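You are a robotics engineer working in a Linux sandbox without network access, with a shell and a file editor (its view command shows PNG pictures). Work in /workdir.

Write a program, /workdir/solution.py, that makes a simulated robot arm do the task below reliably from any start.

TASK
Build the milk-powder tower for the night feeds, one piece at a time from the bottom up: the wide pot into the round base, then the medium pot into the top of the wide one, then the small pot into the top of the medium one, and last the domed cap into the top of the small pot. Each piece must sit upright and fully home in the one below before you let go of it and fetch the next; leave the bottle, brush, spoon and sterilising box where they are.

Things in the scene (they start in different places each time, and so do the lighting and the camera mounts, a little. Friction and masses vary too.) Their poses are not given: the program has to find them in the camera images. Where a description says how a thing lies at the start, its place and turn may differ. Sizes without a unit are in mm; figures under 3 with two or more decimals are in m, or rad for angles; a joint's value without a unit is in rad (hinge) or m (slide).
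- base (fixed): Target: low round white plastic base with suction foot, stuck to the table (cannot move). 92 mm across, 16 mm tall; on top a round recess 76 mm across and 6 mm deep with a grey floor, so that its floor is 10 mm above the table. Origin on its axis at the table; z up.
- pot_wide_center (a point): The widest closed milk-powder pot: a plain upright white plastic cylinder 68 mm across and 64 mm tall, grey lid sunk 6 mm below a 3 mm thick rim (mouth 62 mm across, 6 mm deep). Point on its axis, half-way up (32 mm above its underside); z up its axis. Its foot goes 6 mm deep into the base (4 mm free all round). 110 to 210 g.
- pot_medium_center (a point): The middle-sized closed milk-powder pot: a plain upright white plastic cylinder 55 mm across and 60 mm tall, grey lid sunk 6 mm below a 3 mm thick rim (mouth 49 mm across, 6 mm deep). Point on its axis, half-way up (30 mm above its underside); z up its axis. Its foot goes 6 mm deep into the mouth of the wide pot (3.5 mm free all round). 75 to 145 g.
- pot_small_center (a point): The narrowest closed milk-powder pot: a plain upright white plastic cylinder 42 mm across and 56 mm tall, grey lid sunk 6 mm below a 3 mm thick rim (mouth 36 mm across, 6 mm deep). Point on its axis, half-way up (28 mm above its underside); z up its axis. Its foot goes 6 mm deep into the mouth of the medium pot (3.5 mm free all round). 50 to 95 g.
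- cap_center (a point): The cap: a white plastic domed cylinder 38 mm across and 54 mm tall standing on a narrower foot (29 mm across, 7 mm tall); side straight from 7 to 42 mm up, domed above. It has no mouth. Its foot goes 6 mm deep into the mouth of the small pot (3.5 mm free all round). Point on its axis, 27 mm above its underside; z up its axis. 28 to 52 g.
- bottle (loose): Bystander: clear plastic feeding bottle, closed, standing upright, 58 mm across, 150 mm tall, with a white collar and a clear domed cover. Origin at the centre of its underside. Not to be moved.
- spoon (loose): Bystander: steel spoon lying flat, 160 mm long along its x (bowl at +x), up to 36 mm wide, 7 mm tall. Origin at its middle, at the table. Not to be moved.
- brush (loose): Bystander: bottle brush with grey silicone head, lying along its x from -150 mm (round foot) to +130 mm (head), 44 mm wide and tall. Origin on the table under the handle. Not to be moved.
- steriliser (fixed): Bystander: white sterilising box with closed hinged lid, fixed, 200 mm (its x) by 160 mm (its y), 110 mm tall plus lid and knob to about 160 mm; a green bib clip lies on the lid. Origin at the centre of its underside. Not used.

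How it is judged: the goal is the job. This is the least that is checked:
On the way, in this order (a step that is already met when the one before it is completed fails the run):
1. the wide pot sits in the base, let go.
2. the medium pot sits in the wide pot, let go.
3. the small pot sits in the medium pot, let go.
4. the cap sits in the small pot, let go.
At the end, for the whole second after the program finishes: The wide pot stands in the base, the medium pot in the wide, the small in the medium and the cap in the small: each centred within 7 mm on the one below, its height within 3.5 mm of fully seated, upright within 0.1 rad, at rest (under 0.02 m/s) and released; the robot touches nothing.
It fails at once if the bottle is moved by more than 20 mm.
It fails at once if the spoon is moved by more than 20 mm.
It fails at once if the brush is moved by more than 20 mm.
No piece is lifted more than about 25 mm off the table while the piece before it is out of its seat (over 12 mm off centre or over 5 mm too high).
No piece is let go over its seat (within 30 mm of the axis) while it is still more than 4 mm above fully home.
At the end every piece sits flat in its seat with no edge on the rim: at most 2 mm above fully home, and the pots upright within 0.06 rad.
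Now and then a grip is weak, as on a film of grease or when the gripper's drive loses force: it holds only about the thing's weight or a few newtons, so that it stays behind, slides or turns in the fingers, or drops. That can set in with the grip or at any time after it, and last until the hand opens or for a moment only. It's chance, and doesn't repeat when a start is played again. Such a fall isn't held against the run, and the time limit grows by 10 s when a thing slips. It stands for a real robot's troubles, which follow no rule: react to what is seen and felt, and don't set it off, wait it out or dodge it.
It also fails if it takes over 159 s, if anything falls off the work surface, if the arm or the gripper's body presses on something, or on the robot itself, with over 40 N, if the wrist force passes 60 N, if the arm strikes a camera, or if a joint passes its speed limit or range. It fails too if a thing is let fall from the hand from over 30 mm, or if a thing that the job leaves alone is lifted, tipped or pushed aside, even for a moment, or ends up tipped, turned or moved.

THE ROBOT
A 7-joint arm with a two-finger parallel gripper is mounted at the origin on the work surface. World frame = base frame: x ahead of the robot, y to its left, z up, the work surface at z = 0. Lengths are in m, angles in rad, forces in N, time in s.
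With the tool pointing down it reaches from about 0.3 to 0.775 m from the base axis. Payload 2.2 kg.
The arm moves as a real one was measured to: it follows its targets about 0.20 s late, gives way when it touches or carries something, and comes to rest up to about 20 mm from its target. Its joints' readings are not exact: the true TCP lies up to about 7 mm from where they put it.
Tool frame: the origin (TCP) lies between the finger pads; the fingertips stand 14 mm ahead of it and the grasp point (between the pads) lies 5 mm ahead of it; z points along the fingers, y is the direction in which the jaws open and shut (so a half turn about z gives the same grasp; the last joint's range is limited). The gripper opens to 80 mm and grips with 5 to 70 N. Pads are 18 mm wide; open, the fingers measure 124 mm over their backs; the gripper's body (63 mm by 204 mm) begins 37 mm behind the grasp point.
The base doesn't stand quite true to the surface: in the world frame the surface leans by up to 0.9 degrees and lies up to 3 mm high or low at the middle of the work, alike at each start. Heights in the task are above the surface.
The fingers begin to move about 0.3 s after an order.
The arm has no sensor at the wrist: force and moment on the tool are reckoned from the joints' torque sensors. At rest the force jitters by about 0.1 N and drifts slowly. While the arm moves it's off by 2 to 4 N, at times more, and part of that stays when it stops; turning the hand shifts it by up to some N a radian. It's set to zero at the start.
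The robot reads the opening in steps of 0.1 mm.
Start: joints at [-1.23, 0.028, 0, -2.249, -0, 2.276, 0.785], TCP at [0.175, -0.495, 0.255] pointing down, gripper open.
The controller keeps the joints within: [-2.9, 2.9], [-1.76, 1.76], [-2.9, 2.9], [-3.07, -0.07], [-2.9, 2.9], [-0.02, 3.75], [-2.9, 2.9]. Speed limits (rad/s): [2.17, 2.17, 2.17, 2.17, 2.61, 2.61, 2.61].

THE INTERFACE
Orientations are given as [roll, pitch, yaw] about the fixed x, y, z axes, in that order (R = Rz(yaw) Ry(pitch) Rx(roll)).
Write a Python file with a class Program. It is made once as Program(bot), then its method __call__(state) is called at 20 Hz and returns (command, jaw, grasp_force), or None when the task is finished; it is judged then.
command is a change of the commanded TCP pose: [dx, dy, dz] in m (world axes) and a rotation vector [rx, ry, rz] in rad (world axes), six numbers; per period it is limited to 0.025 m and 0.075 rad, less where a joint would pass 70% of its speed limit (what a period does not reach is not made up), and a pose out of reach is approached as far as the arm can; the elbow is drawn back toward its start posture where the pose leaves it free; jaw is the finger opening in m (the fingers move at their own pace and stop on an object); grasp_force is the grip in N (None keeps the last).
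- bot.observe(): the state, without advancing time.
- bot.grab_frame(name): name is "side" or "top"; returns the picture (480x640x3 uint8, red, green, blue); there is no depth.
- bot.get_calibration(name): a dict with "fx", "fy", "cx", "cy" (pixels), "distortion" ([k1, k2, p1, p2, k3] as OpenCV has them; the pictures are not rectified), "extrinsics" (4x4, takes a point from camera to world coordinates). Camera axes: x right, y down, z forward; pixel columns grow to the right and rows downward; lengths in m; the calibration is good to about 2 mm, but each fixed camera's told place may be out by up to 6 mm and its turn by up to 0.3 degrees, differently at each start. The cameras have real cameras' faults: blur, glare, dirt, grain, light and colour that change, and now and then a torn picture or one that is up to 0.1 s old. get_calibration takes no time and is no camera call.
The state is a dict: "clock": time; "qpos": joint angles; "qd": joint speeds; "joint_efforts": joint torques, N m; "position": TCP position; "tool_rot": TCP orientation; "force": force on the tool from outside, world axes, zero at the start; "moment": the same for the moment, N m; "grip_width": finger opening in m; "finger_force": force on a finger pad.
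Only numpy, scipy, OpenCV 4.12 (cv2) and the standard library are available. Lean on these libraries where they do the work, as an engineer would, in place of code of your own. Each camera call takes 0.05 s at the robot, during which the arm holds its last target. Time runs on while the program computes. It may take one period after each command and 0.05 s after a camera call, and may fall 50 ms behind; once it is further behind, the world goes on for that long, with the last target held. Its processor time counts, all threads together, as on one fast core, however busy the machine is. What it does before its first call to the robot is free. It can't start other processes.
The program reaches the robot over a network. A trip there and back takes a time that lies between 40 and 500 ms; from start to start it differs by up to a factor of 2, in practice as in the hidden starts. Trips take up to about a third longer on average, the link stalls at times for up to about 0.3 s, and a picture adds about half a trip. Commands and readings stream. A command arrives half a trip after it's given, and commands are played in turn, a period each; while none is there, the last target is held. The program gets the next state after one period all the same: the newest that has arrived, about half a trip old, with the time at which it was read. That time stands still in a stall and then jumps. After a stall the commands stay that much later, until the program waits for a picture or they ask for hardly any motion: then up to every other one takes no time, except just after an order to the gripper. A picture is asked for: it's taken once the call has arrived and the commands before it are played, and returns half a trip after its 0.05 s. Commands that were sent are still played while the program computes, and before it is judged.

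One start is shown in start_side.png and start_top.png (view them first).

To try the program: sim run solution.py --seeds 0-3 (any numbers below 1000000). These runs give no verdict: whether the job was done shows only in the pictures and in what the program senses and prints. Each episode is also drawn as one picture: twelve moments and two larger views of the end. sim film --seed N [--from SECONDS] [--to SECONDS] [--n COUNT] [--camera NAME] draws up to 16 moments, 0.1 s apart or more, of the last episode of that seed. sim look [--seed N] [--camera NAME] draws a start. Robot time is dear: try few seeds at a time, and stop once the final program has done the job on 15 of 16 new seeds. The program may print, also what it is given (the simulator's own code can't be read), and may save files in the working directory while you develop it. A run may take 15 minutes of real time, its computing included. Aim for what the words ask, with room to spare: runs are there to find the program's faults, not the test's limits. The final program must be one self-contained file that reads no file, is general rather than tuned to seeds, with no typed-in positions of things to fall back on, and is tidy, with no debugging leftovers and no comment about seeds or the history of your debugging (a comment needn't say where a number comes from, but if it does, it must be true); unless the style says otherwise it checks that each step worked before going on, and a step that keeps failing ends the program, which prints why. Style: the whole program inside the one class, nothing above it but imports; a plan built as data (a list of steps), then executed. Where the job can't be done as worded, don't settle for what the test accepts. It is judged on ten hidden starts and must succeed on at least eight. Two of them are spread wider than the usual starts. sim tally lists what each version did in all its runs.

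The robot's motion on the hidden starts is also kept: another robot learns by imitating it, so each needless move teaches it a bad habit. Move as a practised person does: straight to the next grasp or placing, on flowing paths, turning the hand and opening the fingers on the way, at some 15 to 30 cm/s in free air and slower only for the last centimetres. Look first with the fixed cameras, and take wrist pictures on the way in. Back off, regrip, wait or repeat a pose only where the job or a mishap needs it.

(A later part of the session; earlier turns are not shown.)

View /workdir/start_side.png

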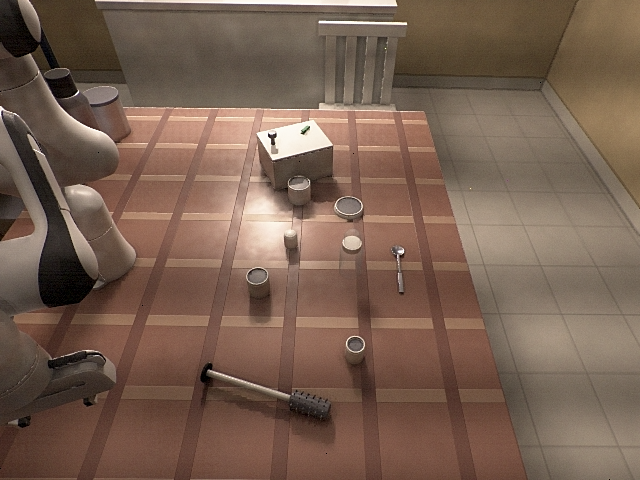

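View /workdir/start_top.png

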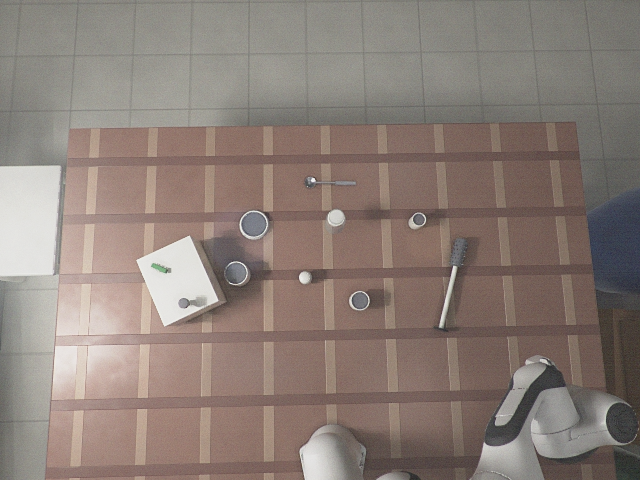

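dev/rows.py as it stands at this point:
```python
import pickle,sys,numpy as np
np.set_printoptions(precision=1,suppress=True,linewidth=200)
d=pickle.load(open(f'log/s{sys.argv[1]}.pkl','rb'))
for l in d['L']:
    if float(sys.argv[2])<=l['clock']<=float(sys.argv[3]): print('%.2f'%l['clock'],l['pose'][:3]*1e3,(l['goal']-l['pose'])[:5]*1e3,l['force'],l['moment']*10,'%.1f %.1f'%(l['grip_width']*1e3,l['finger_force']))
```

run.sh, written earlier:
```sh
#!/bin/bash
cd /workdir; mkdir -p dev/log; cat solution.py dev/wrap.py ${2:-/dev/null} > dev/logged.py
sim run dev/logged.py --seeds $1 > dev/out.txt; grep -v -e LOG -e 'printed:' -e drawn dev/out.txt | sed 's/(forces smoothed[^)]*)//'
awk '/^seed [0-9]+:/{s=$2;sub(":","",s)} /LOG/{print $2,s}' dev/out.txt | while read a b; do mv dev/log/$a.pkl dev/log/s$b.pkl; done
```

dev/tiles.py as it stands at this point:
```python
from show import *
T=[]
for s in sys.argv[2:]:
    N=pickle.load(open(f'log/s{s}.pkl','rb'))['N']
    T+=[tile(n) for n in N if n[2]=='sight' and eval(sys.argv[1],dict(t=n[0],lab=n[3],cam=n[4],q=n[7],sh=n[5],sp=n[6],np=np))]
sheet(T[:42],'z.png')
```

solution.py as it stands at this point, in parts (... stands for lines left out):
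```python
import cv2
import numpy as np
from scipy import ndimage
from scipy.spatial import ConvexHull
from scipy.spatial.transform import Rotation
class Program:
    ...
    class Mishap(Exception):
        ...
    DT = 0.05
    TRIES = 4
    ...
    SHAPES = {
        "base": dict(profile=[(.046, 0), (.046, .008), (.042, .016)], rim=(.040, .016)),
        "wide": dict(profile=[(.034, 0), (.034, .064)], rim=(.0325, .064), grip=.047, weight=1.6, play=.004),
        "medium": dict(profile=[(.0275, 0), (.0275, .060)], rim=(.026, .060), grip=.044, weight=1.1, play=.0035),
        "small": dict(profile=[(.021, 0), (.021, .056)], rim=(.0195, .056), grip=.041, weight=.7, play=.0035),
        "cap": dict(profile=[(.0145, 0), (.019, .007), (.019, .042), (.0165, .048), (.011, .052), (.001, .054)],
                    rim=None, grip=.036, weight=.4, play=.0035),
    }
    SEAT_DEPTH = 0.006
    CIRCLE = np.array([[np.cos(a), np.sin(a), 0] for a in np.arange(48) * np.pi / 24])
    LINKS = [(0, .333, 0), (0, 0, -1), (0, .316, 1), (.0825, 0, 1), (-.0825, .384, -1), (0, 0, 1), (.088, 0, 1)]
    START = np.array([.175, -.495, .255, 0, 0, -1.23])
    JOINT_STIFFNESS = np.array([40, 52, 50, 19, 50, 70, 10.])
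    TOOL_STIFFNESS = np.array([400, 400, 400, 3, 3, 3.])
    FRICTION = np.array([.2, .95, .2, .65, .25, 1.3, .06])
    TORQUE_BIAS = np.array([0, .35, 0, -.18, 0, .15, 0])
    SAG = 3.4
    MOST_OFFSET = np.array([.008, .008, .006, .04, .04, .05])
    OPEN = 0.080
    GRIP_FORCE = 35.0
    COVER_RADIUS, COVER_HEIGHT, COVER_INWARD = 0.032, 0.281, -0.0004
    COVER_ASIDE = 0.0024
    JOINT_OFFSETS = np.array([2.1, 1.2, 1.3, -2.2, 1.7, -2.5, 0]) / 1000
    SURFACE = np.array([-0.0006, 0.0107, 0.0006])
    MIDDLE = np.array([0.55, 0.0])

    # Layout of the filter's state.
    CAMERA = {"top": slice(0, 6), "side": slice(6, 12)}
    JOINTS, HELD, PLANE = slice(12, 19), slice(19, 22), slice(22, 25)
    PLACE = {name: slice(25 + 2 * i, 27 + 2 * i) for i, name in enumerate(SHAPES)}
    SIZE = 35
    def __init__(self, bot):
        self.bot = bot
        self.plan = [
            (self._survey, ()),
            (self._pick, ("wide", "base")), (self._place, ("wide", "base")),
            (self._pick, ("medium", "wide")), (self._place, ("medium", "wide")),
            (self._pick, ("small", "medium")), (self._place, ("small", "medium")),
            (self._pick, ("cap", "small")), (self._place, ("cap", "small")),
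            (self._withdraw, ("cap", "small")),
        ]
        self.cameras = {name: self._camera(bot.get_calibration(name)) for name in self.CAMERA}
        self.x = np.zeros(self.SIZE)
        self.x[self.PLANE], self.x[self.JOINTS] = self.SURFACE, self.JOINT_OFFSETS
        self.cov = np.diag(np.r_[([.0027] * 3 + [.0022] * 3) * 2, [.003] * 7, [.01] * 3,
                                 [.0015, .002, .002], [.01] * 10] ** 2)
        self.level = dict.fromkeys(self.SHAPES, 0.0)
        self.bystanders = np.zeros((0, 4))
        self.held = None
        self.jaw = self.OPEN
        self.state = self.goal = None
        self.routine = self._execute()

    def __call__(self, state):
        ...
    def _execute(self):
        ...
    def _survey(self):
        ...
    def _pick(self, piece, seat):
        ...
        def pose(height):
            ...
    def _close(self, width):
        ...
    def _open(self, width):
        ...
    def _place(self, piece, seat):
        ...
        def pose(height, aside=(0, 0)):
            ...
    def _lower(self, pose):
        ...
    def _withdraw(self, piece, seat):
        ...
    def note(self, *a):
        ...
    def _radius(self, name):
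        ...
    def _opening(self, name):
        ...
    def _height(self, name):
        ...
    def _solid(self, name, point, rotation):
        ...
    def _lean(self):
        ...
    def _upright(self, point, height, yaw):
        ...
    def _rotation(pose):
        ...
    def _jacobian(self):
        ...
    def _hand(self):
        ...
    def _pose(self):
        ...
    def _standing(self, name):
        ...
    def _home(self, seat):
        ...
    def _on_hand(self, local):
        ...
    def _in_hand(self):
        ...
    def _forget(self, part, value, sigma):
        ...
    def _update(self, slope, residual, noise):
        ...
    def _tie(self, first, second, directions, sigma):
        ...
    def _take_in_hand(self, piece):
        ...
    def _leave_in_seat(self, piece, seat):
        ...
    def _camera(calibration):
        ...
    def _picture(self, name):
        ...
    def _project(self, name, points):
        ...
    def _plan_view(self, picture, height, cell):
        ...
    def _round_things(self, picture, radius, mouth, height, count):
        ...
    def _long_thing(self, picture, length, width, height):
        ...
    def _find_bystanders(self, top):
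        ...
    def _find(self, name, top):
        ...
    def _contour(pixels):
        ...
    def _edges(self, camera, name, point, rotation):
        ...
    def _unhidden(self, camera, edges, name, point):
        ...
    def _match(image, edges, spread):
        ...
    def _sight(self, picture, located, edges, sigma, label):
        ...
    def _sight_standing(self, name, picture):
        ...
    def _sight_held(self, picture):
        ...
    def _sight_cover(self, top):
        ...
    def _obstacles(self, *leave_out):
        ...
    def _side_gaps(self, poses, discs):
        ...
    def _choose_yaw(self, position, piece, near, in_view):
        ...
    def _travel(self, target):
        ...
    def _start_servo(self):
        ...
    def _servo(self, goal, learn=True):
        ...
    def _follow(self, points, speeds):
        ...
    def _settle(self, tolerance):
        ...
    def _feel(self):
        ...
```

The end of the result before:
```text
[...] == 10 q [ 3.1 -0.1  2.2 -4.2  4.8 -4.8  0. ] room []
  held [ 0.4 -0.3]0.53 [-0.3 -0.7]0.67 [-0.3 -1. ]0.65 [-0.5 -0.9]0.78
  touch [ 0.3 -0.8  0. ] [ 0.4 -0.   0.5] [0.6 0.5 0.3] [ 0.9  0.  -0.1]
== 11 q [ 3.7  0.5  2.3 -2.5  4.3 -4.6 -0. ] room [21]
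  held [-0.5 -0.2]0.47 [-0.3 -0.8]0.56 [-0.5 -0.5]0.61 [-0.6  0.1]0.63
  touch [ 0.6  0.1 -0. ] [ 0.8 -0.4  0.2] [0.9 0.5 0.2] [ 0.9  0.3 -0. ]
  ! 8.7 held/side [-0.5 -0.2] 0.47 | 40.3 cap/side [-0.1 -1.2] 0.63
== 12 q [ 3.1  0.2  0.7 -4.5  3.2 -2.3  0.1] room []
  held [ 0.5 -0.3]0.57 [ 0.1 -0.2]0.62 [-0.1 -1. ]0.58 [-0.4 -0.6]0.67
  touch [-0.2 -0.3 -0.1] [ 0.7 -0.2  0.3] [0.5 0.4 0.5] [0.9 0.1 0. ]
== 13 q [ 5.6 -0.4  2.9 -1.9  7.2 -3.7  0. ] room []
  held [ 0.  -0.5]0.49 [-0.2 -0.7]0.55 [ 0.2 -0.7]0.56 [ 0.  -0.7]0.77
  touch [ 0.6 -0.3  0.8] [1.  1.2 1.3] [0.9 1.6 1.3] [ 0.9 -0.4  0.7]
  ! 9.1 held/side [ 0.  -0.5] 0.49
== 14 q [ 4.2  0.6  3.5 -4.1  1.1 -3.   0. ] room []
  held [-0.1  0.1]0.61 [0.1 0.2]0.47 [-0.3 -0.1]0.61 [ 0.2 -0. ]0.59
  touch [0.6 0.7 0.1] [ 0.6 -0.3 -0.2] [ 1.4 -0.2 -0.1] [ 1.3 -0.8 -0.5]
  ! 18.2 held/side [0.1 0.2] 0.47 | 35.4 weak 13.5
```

```bash
cd /workdir/dev; python3 show.py 10 >/dev/null; python3 tiles.py "lab=='held' or (t>2 and q<.5)" {7..14}; python3 rows.py 8 20.7 21.3; ls -t ../pics | head -9
```

View /workdir/dev/z.png

View /workdir/dev/p.png

```text
20.70 [632.4  50.6  42.9] [-0.2  0.2 -1.2  3.4  0.2] [-0.9  0.9 -0.3] [-0.3  0.8  0.8] 41.5 6.7
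20.75 [632.4  50.6  42.9] [-0.2  0.3 -1.2  3.2  0.3] [-0.5  0.7 -1. ] [-0.6  0.   0.7] 41.2 35.0
20.80 [632.4  50.6  42.9] [-0.2  0.2 -1.2  3.1  0.2] [-0.8  0.7 -0.5] [-0.4  0.1  0.8] 41.2 35.0
20.85 [632.4  50.6  42.9] [-0.2  0.3 -1.   3.   0.2] [-0.8  0.7 -0.4] [-0.3 -0.   0.9] 41.2 35.0
20.90 [632.4  50.6  42.9] [-0.2  0.3 -0.3  2.9  0.2] [-0.6  1.1 -0.2] [ 0.1 -0.5  0.9] 41.3 19.6
20.95 [632.4  50.6  42.9] [-0.2  0.3  1.3  2.9  0.2] [-0.6  1.2 -0.2] [ 0.2 -0.4  1. ] 41.5 4.6
21.00 [632.4  50.6  42.9] [-0.2  0.2  4.3  2.8  0.1] [-0.8  1.  -0.2] [ 0.1 -0.4  1. ] 41.6 3.5
21.05 [632.4  50.6  42.9] [-0.2  0.2  8.8  2.7  0.3] [-0.8  1.  -0.3] [ 0.2 -0.3  1.1] 41.6 3.4
21.10 [632.4  50.7  42.9] [-0.2  0.2 14.7  2.6  0.2] [-0.9  1.  -0.1] [ 0.1 -0.3  1. ] 41.6 3.4
21.15 [632.4  50.6  42.9] [-0.3  0.3 21.6  2.6  0.2] [-0.9  0.9 -0.2] [-0.  -0.3  1. ] 41.6 3.4
21.20 [632.5  50.7  43. ] [-0.7  0.3 29.3  2.5  0.4] [-1.2  1.  -1.1] [0.  0.1 1.2] 41.6 3.4
21.25 [632.8  50.7  43.7] [-2.   0.4 37.3  2.4  1.3] [ 0.   0.9 -1.6] [-0.3  0.2  0.2] 41.6 3.4
21.30 [633.2  50.7  45.5] [-4.3  0.7 45.3  2.4  2. ] [-0.1  1.6 -1.9] [-0.4  0.3  0.4] 41.6 3.4
film_40_14.png
film_40_13.png
film_40_12.png
film_40_11.png
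film_40_10.png
film_40_9.png
film_40_8.png
film_40_7.png
part_0_5.png
```

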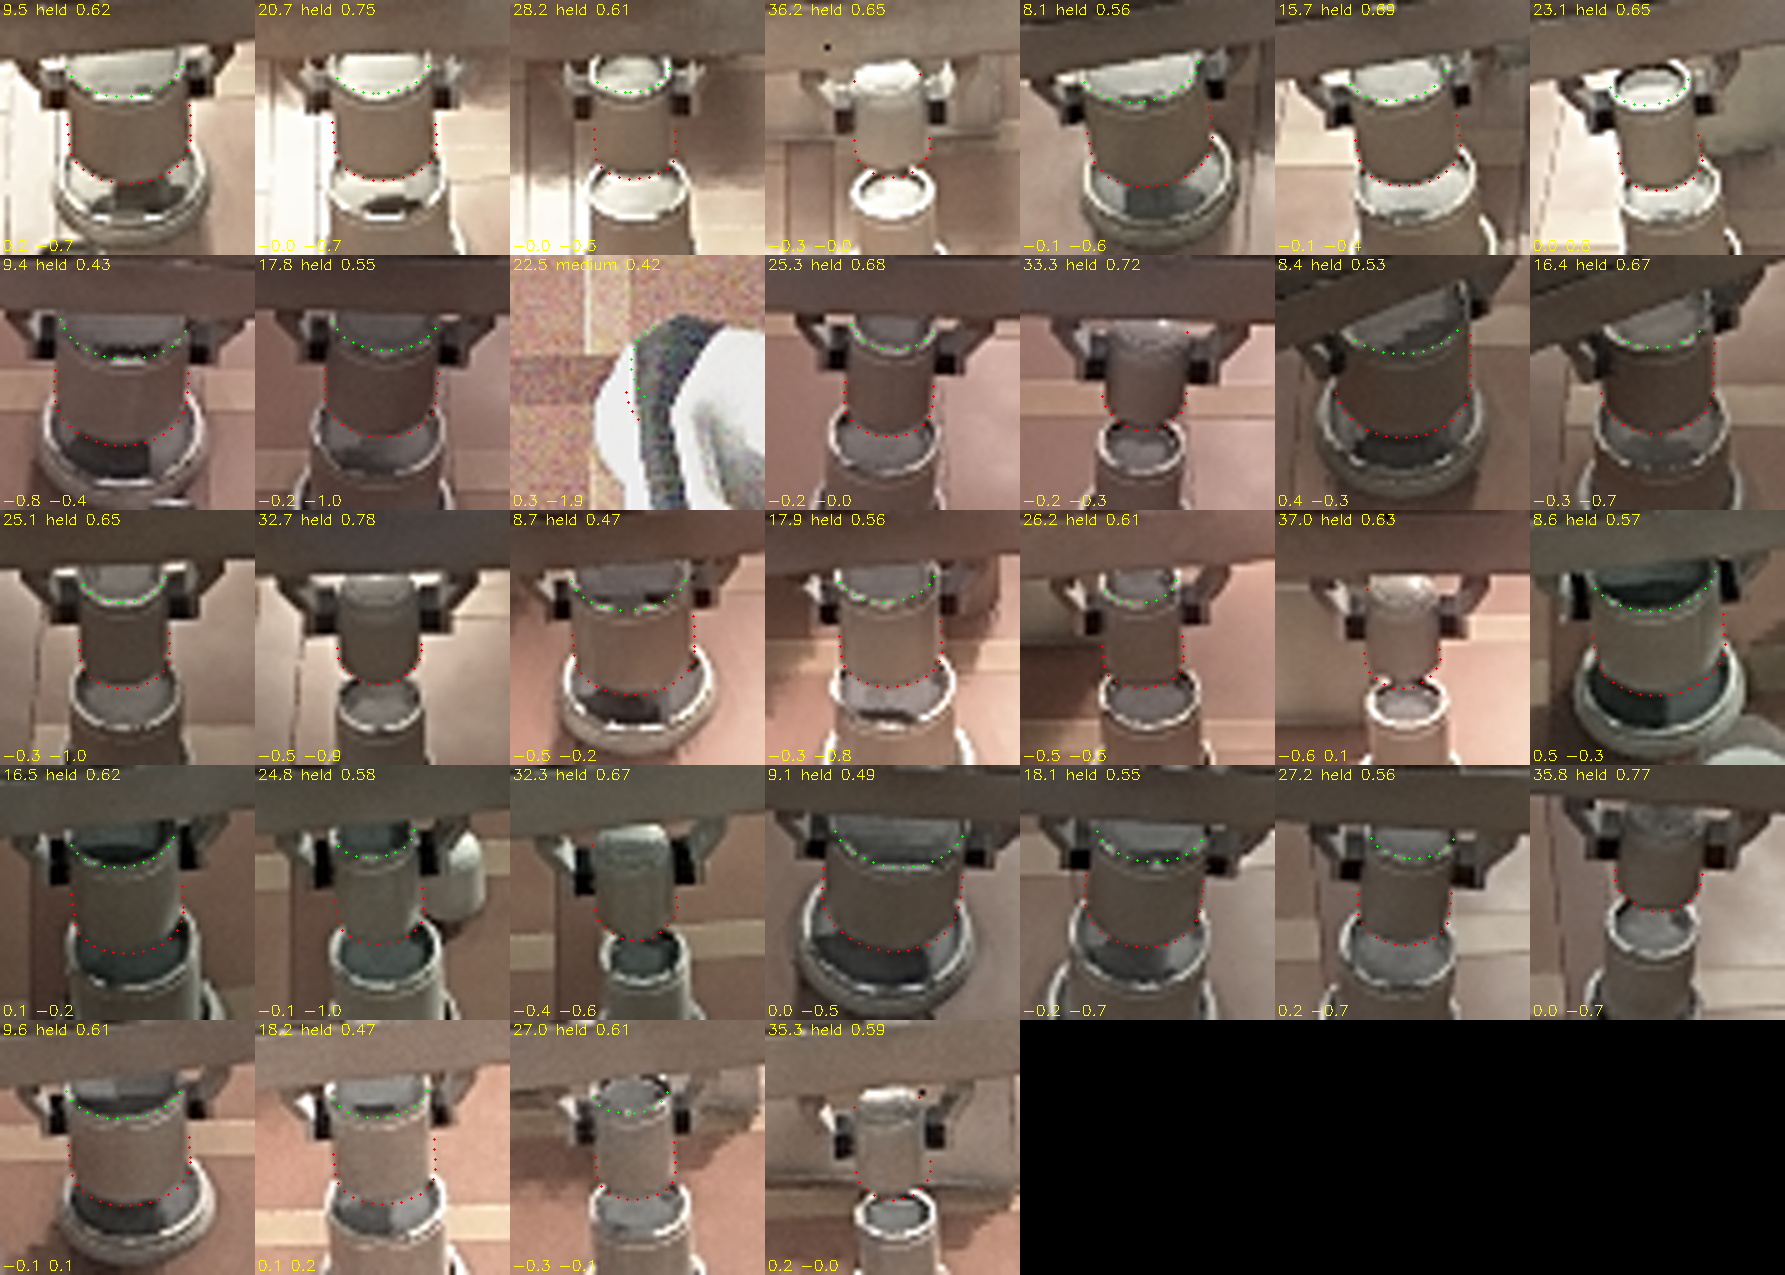

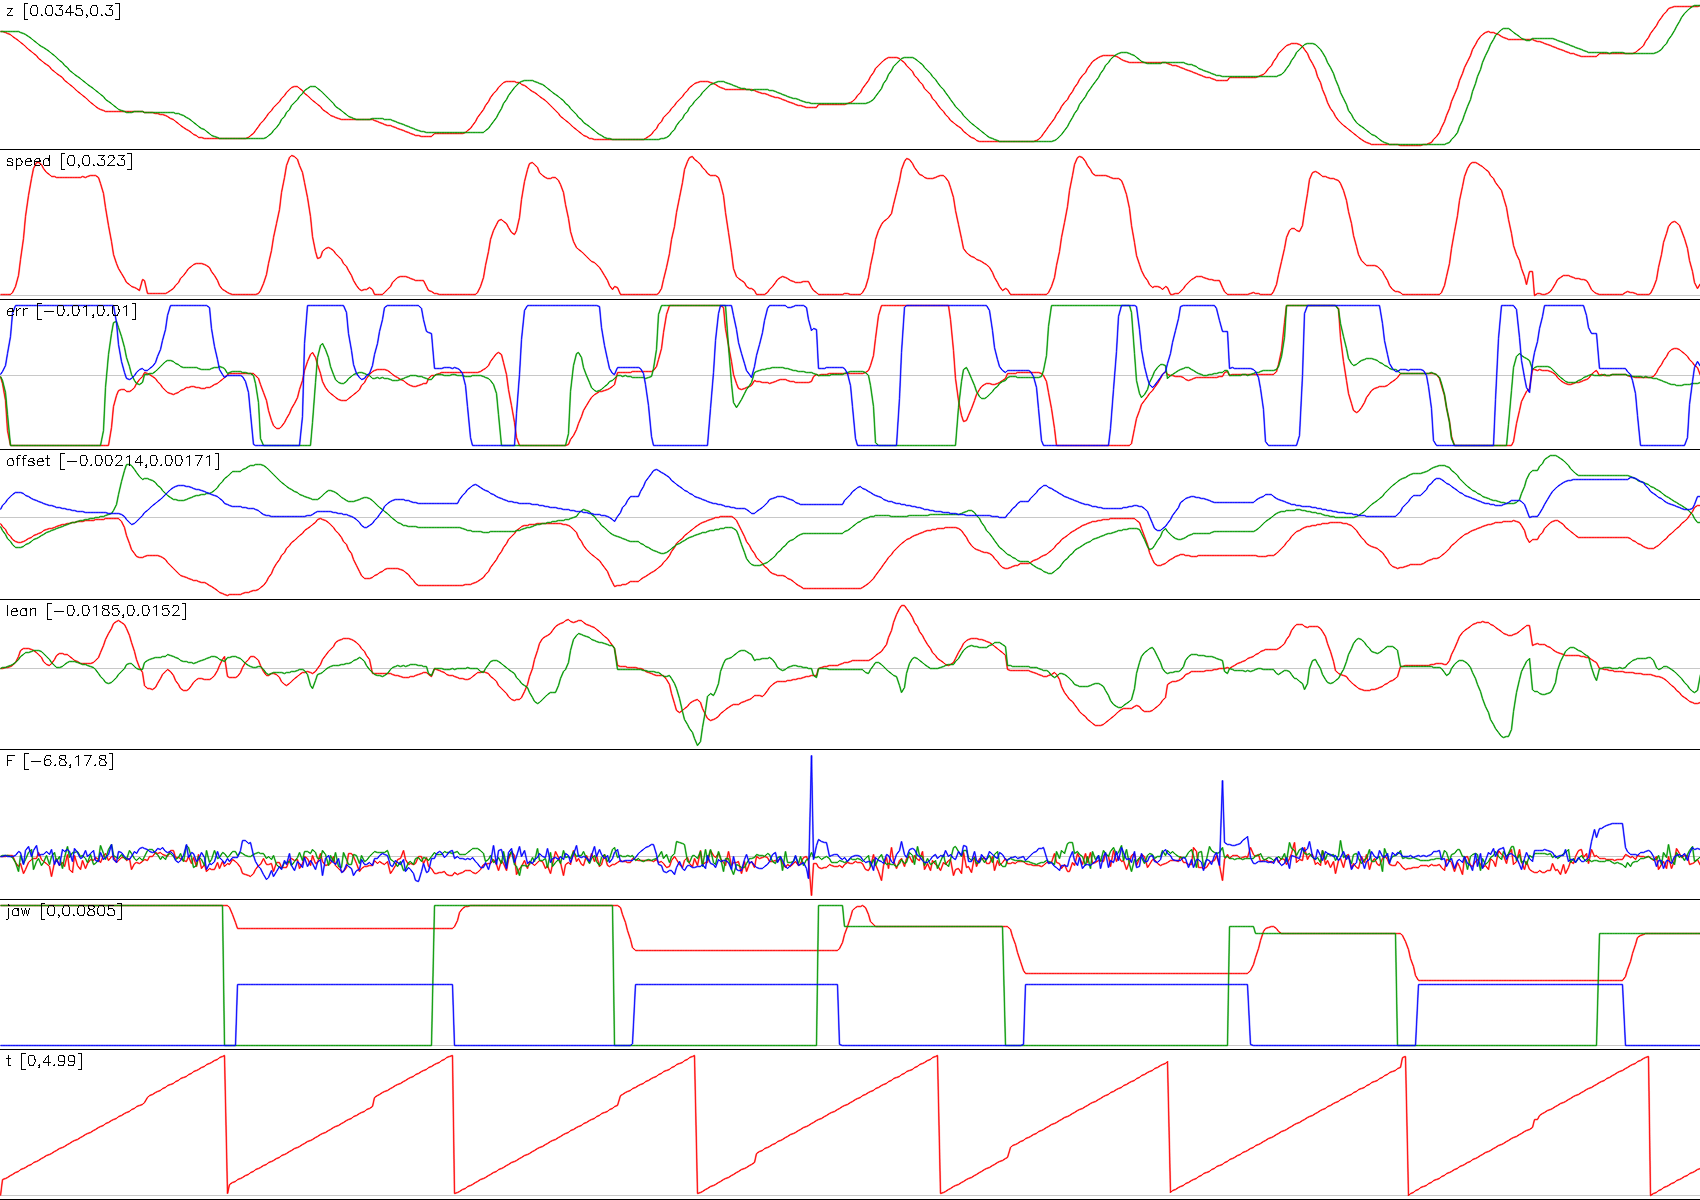

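```bash
cd /workdir/dev; cat > calib.py <<'E'
import sys,pickle,numpy as np
sys.path.insert(0,'..')
from solution import Program as Pr
np.set_printoptions(precision=2,suppress=True,linewidth=220)
class R(Pr):
    SIZE=47
    def _on_hand(s,local):
        p,sl=super()._on_hand(local)
        if local[2]<-.2:
            a=np.pi/4-s.state['qpos'][6];o=np.array([np.cos(a),np.sin(a),0]);Rm=s._hand()[1].as_matrix()
            B=Rm@np.c_[-o,np.cross([0,0,1],o),[0,0,-1]];p=p+B@s.x[35:38];sl[:,35:38]=B
        return p,sl
    inh=False
    def _in_hand(s):
        p,sl=super()._in_hand()
        if s.inh: p=p+[s.x[45],0,s.x[46]];sl[0,45]=sl[2,46]=1
        return p,sl
    def _sight_held(s,p):
        s.inh=True;r=super()._sight_held(p);s.inh=False;return r
    def note(s,*a): s.N.append(a)
idx=np.r_[22:25,35:47]
def replay(fn,g=None,qs=.0005,bias=1e-6):
    d=pickle.load(open(fn,'rb'))
    class Bot:
        def get_calibration(s,n): return d['cal'][n]
    p=R(Bot());p.N=[];c=p.cov;p.cov=np.zeros((47,47));p.cov[:35,:35]=c[:35,:35];p.cov[12:19,12:19]=np.eye(7)*qs**2
    if g is None: g=(np.r_[Pr.SURFACE,np.zeros(12)],np.diag(np.r_[.002,.008,.008,.004,.003,.008,[.003]*7,bias,bias]**2))
    p.x[idx]=g[0];p.cov[np.ix_(idx,idx)]=g[1]
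    A=np.eye(47);A[12:19,38:45]=np.eye(7);p.x=A@p.x;p.cov=A@p.cov@A.T
    P=d['P'];p.state=P[1][2];p.goal=p._pose();top=('top',P[0][1]);p._find_bystanders(top)
    for n in p.SHAPES: p._find(n,top)
    out=[];bad=min([n[0] for n in d['N'] if n[2] in('weak','mishap','slid','regrip')]+[1e9])
    for u in d['U']:
        if u[0] in('take','leave'): p.state=u[1]
        else:
            c,im,p.state=P[u[1]][:3];pic=(c,im)
            if c=='top' and p.state['clock']<1: continue
        if p.state['clock']>bad: break
        if u[0]=='take': p._take_in_hand(u[2])
        elif u[0]=='leave': out.append((p._in_hand()[0]-p._home(u[3])[0])*1e3);p._leave_in_seat(*u[2:])
        elif u[0]=='cover': p._sight_cover(pic)
        elif u[0]=='held': p._sight_held(pic)
        else: p._sight_standing(u[2],pic)
    return p,(p.x[idx],p.cov[np.ix_(idx,idx)]),out
def job(a):
    qs,bias=a;g=None;fs=['log/s%s.pkl'%s for s in sys.argv[1:]]
    for fn in fs: p,g,out=replay(fn,g,qs,bias)
    o='%s G %s\n +- %s\n'%(a,g[0]*1e3,np.sqrt(np.diag(g[1]))*1e3);S={};T=[];Q=[]
    for fn in fs:
        p,_,out=replay(fn,(g[0],g[1]*1e-3),qs);T+=out;seen=set();Q.append(p.x[12:19]*1e3)
        for n in p.N:
            if n[0]=='sight' and n[5]>.45:
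                k=(n[1],n[2],(n[1],n[2]) in seen);seen.add(k[:2]);S.setdefault(k,[]).append(np.r_[n[3],n[4]])
    for k in S:
        if k[2] or k[0] in('held','cover'): o+='  %s %d %s %s pred %s\n'%(k,len(S[k]),np.mean(S[k],0)[:2],np.std(S[k],0)[:2],np.mean(S[k],0)[2:])
    return o+'touch %s %s q %s %s'%(np.mean(T,0),np.std(T,0),np.mean(Q,0),np.std(Q,0))
if __name__=='__main__':
    from multiprocessing import Pool
    for o in Pool(4).map(job,[(.0003,1e-6),(.0003,.003),(.002,1e-6),(.002,.003)]): print(o)
E
OMP_NUM_THREADS=1 python3 calib.py {7..14}
```

View /workdir/pics/film_40_11.png

```text
(0.0003, 1e-06) G [-0.14  9.35  0.5   1.95 -0.57  1.64  3.07 -1.05 -0.24  0.25  9.25 -7.58 -0.06 -0.    0.  ]
 +- [0.97 1.28 0.71 0.63 0.67 1.48 1.53 1.25 1.65 1.29 2.06 2.1  3.   0.   0.  ]
  ('base', 'side', True) 15 [-0.02  0.  ] [0.04 0.12] pred [0.22 0.21]
  ('wide', 'side', True) 22 [0.04 0.02] [0.07 0.11] pred [0.25 0.24]
  ('medium', 'side', True) 20 [0.02 0.01] [0.12 0.14] pred [0.27 0.25]
  ('small', 'side', True) 21 [0.03 0.06] [0.13 0.12] pred [0.26 0.25]
  ('cap', 'side', True) 14 [-0.02 -0.1 ] [0.12 0.31] pred [0.35 0.32]
  ('cover', 'top', False) 8 [-0.26  0.29] [1.14 1.16] pred [1. 1.]
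  ('cover', 'top', True) 61 [-0.02  0.  ] [0.26 0.21] pred [0.45 0.45]
  ('held', 'side', False) 8 [-0.04 -0.28] [0.25 0.24] pred [0.41 0.33]
  ('wide', 'top', True) 7 [0.1  0.02] [0.12 0.08] pred [0.44 0.42]
  ('held', 'side', True) 22 [-0.12 -0.29] [0.21 0.32] pred [0.33 0.37]
  ('medium', 'top', True) 6 [0.12 0.1 ] [0.17 0.09] pred [0.46 0.43]
  ('small', 'top', True) 6 [0.06 0.12] [0.05 0.09] pred [0.48 0.43]
touch [0.59 0.36 0.24] [0.39 0.96 0.3 ] q [  5.17   0.15   1.06  -1.95  10.96 -10.1   -0.06] [0.04 0.02 0.04 0.04 0.02 0.04 0.  ]
(0.0003, 0.003) G [-0.43  9.5   0.79  1.52 -0.22  1.45  2.05 -1.88  1.08 -1.66  5.72 -5.35 -0.03 -0.13  1.22]
 +- [0.97 1.28 0.71 0.64 0.68 1.49 1.54 1.27 1.67 1.35 2.18 2.17 3.   0.22 0.26]
  ('base', 'side', True) 15 [-0.02 -0.01] [0.03 0.13] pred [0.22 0.21]
  ('wide', 'side', True) 22 [ 0.04 -0.01] [0.07 0.1 ] pred [0.25 0.24]
  ('medium', 'side', True) 20 [-0.05 -0.05] [0.28 0.17] pred [0.27 0.25]
  ('small', 'side', True) 21 [0.02 0.01] [0.14 0.1 ] pred [0.26 0.25]
  ('cap', 'side', True) 14 [-0.03 -0.19] [0.14 0.29] pred [0.35 0.32]
  ('cover', 'top', False) 8 [-0.2   0.22] [1.14 1.17] pred [1. 1.]
  ('cover', 'top', True) 61 [-0.05  0.  ] [0.26 0.2 ] pred [0.45 0.45]
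  ('held', 'side', False) 8 [ 0.05 -0.03] [0.28 0.25] pred [0.41 0.34]
  ('wide', 'top', True) 7 [-0.03  0.02] [0.12 0.09] pred [0.44 0.42]
  ('held', 'side', True) 22 [-0.07 -0.1 ] [0.18 0.32] pred [0.33 0.37]
  ('medium', 'top', True) 6 [-0.06  0.1 ] [0.16 0.1 ] pred [0.46 0.43]
  ('small', 'top', True) 6 [-0.11  0.12] [0.06 0.09] pred [0.48 0.43]
touch [ 0.62 -0.09 -0.  ] [0.37 0.93 0.33] q [ 4.16 -0.68  2.39 -3.86  7.43 -7.86 -0.03] [0.04 0.02 0.04 0.04 0.02 0.03 0.  ]
(0.002, 1e-06) G [ 0.01  9.35  0.59  1.89 -0.39  1.57  2.69 -0.91  0.33  0.09  8.6  -7.   -0.04 -0.    0.  ]
 +- [0.98 1.32 0.72 0.64 0.72 1.51 1.64 1.39 1.77 1.43 2.14 2.15 3.   0.   0.  ]
  ('base', 'side', True) 15 [-0.03 -0.02] [0.04 0.12] pred [0.22 0.21]
  ('wide', 'side', True) 22 [0.04 0.01] [0.07 0.1 ] pred [0.25 0.24]
  ('medium', 'side', True) 20 [0.01 0.01] [0.14 0.13] pred [0.27 0.25]
  ('small', 'side', True) 21 [0.02 0.06] [0.13 0.12] pred [0.26 0.25]
  ('cap', 'side', True) 14 [-0.02 -0.1 ] [0.12 0.32] pred [0.36 0.32]
  ('cover', 'top', False) 8 [-0.25  0.27] [1.14 1.17] pred [1.19 1.05]
  ('cover', 'top', True) 61 [-0.02  0.01] [0.27 0.21] pred [0.46 0.46]
  ('held', 'side', False) 8 [-0.08 -0.3 ] [0.31 0.23] pred [0.52 0.38]
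  ('wide', 'top', True) 7 [0.12 0.03] [0.13 0.06] pred [0.45 0.44]
  ('held', 'side', True) 22 [-0.12 -0.3 ] [0.2  0.32] pred [0.34 0.39]
  ('medium', 'top', True) 6 [0.15 0.1 ] [0.18 0.13] pred [0.47 0.44]
  ('small', 'top', True) 6 [0.07 0.09] [0.08 0.13] pred [0.49 0.44]
touch [0.59 0.4  0.24] [0.39 0.91 0.33] q [  5.     0.26   1.69  -2.11  10.87 -10.09  -0.04] [0.65 0.23 0.84 0.66 0.54 0.84 0.02]
(0.002, 0.003) G [-0.24  9.37  0.87  1.45 -0.06  1.36  1.75 -1.64  1.49 -1.74  5.32 -4.89 -0.03 -0.09  1.22]
 +- [0.98 1.32 0.72 0.65 0.72 1.52 1.65 1.41 1.79 1.48 2.24 2.21 3.   0.22 0.26]
  ('base', 'side', True) 15 [-0.02 -0.01] [0.03 0.12] pred [0.22 0.21]
  ('wide', 'side', True) 22 [ 0.04 -0.01] [0.07 0.1 ] pred [0.25 0.24]
  ('medium', 'side', True) 20 [-0.05 -0.05] [0.28 0.16] pred [0.27 0.25]
  ('small', 'side', True) 21 [0.02 0.01] [0.14 0.1 ] pred [0.26 0.25]
  ('cap', 'side', True) 14 [-0.02 -0.19] [0.13 0.3 ] pred [0.36 0.32]
  ('cover', 'top', False) 8 [-0.21  0.22] [1.15 1.17] pred [1.19 1.05]
  ('cover', 'top', True) 61 [-0.05  0.01] [0.26 0.21] pred [0.46 0.46]
  ('held', 'side', False) 8 [-0.01 -0.04] [0.33 0.24] pred [0.52 0.38]
  ('wide', 'top', True) 7 [-0.02  0.02] [0.13 0.06] pred [0.45 0.44]
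  ('held', 'side', True) 22 [-0.08 -0.11] [0.17 0.31] pred [0.34 0.39]
  ('medium', 'top', True) 6 [-0.04  0.1 ] [0.18 0.11] pred [0.47 0.43]
  ('small', 'top', True) 6 [-0.11  0.12] [0.06 0.11] pred [0.48 0.44]
touch [ 0.6  -0.09  0.01] [0.36 0.89 0.35] q [ 4.   -0.52  2.91 -4.03  7.34 -7.73 -0.03] [0.67 0.26 0.86 0.63 0.62 0.73 0.01]
```

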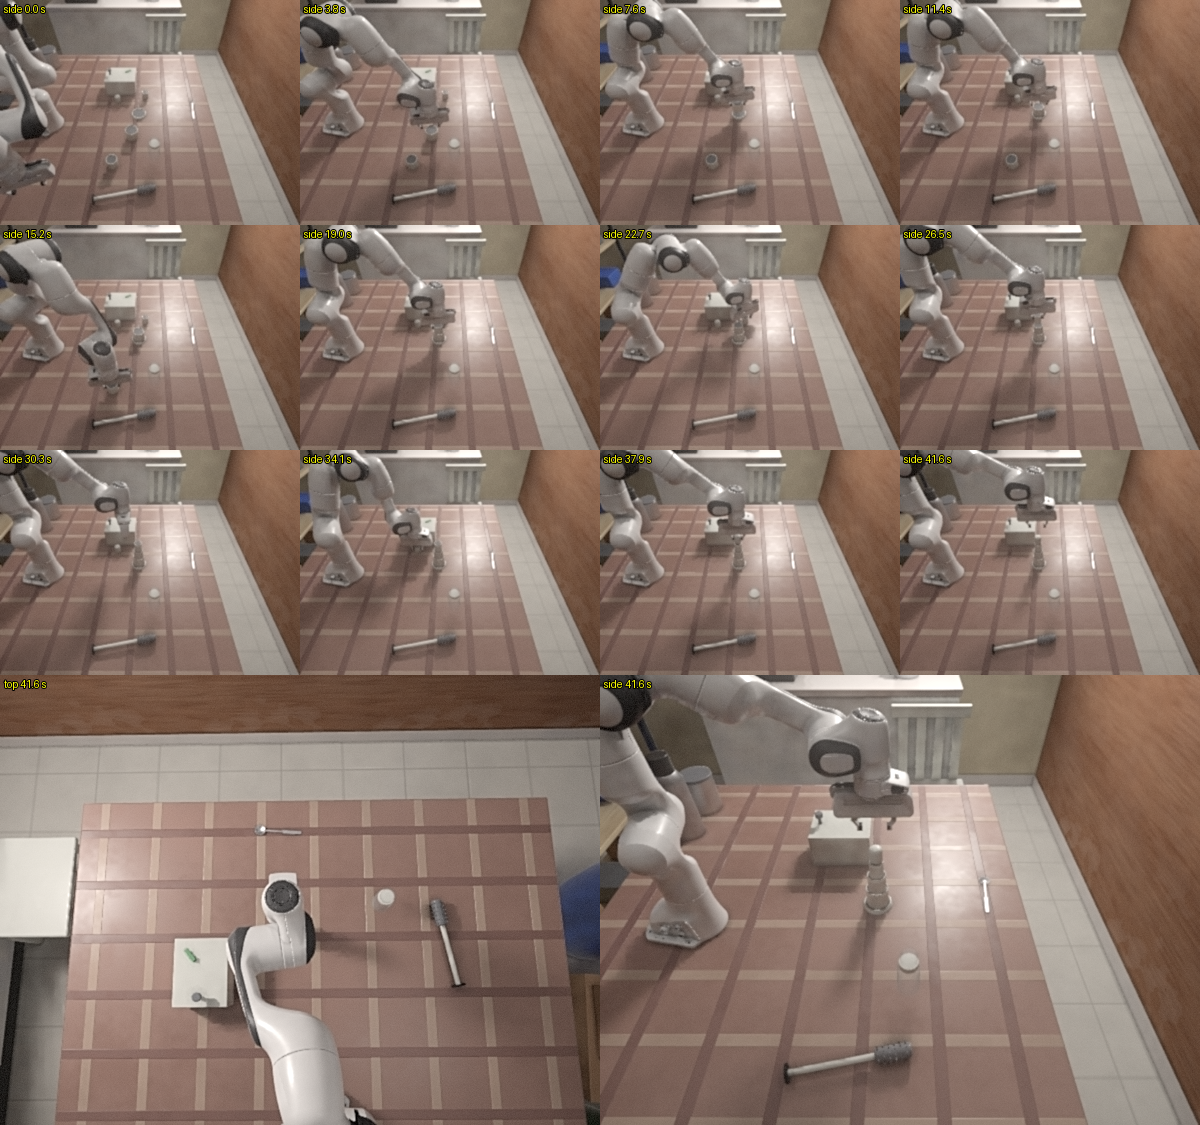

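```bash
cd /workdir; python3 - <<'E'
s=open('solution.py').read()
s=s.replace("0.032, 0.281, -0.0004","0.032, 0.2825, 0.0011").replace("COVER_ASIDE = 0.0024","COVER_ASIDE = 0.0022").replace("[2.1, 1.2, 1.3, -2.2, 1.7, -2.5, 0]","[4.2, -0.7, 2.4, -3.9, 7.4, -7.9, 0]").replace("[-0.0006, 0.0107, 0.0006]","[-0.0004, 0.0095, 0.0008]").replace("[.003] * 7","[.002] * 7")
open('solution.py','w').write(s)
E
cat > dev/drop0.py <<'E'
class Program(Program):
    def _execute(s):
        yield from s._survey()
        for n,h in (('cap',.08),('small',.12),('medium',.10),('wide',.10)):
            yield from s._pick(n,'base')
            o=s._obstacles();G=np.array([[x,y] for x in np.arange(.42,.66,.02) for y in np.arange(-.25,.25,.02)])
            room=(np.linalg.norm(G[:,None]-o[:,:2],axis=2)-o[:,2]).min(1);g=G[np.argmax(np.minimum(room,.12)+.1*np.linalg.norm(G-s.goal[:2],axis=1).clip(0,.2))]
            d=g-s.goal[:2];d/=np.linalg.norm(d)
            t=s.goal.copy();t[:2]=g+d*.06;t[2]=h+.045;w=s.state['grip_width'];s._feel=lambda:None
            for c in s._travel(t):
                if np.linalg.norm(s.goal[:2]-g)<.1: s.jaw=w+.003
                yield c[0],s.jaw,c[2]
            s.held=None;s.x[s.PLACE[n]]=g;s.jaw=.08
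            yield from s._follow([s.goal+[0,0,.15,0,0,0]],[.2])
        yield from s._follow([np.array([.3,-.4,.3,0,0,-1.4])],[.28])
        for i in range(3):
            for k in range(20): yield s._servo(s.goal)
            s._picture('top');s._picture('side')
E
dev/run.sh 15-17 dev/drop0.py; cd dev; mkdir -p logd; cp log/s1[567].pkl logd/; python3 -c "
import pickle,cv2,numpy as np
R=[]
for s in (15,16,17):
    P=pickle.load(open(f'log/s{s}.pkl','rb'))['P'];R.append(np.hstack([cv2.resize(P[i][1][130:400,170:490,::-1],None,fx=1.9,fy=1.9) for i in (-6,-2,-1)]))
cv2.imwrite('z.png',np.vstack(R))"
```

View /workdir/dev/z.png

```text
seed 15: ran (37.42 s, 0.22 s of it while the program computed)
  peaks : {'wrist_N': 2.73, 'joint_speed': 0.46}
seed 16: ran (38.28 s, 0.24 s of it while the program computed)
  peaks : {'wrist_N': 2.61, 'joint_speed': 0.46}
seed 17: ran (36.31 s, 0.25 s of it while the program computed)
  peaks : {'wrist_N': 4.18, 'joint_speed': 0.56}
3 run
```

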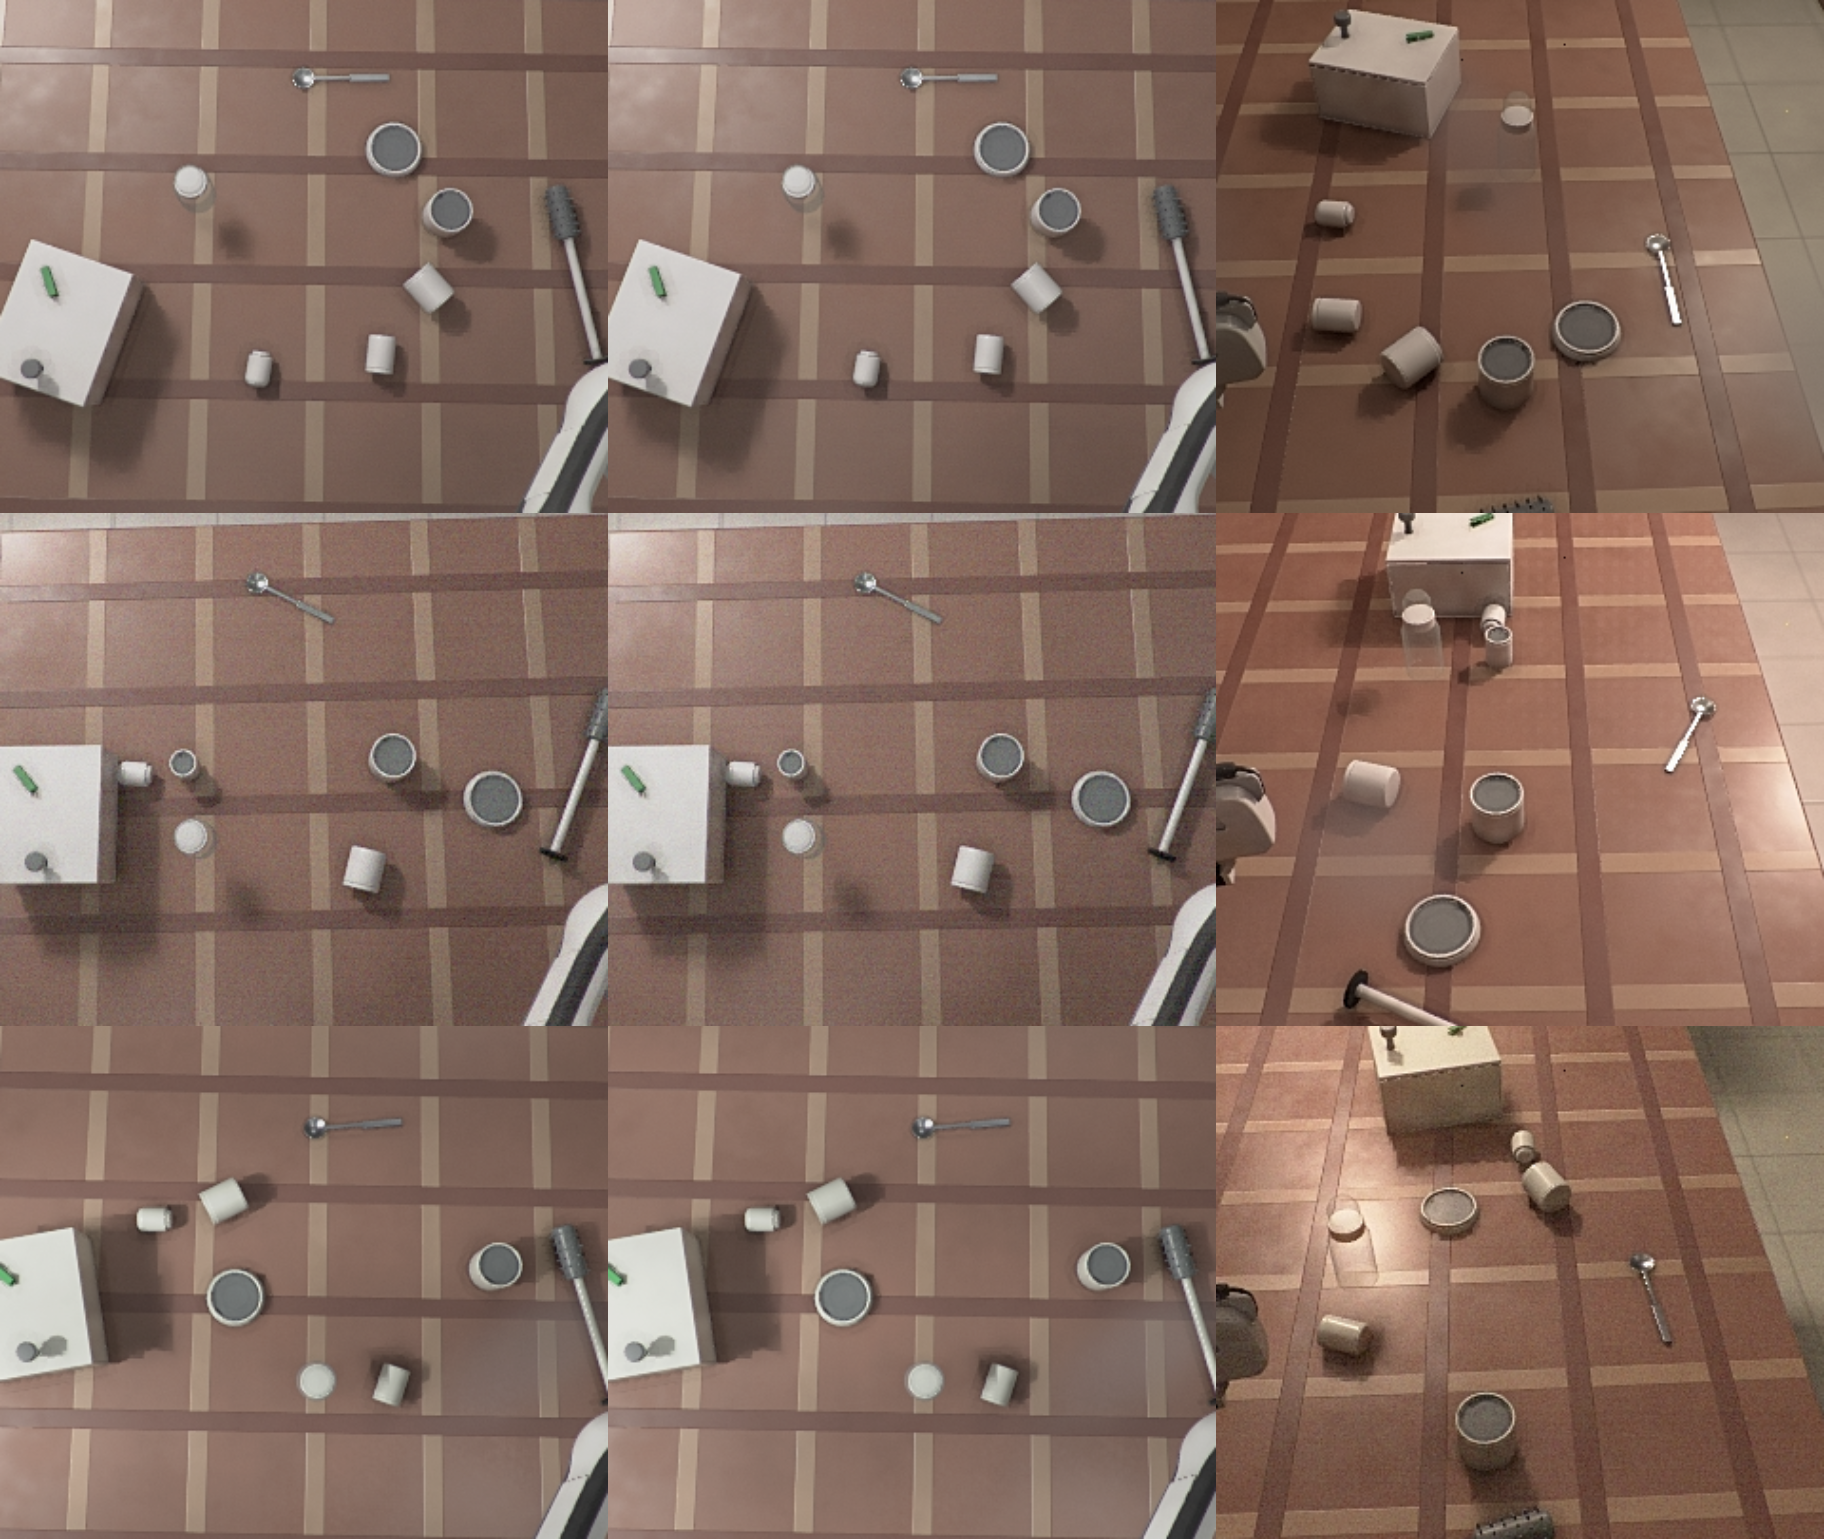

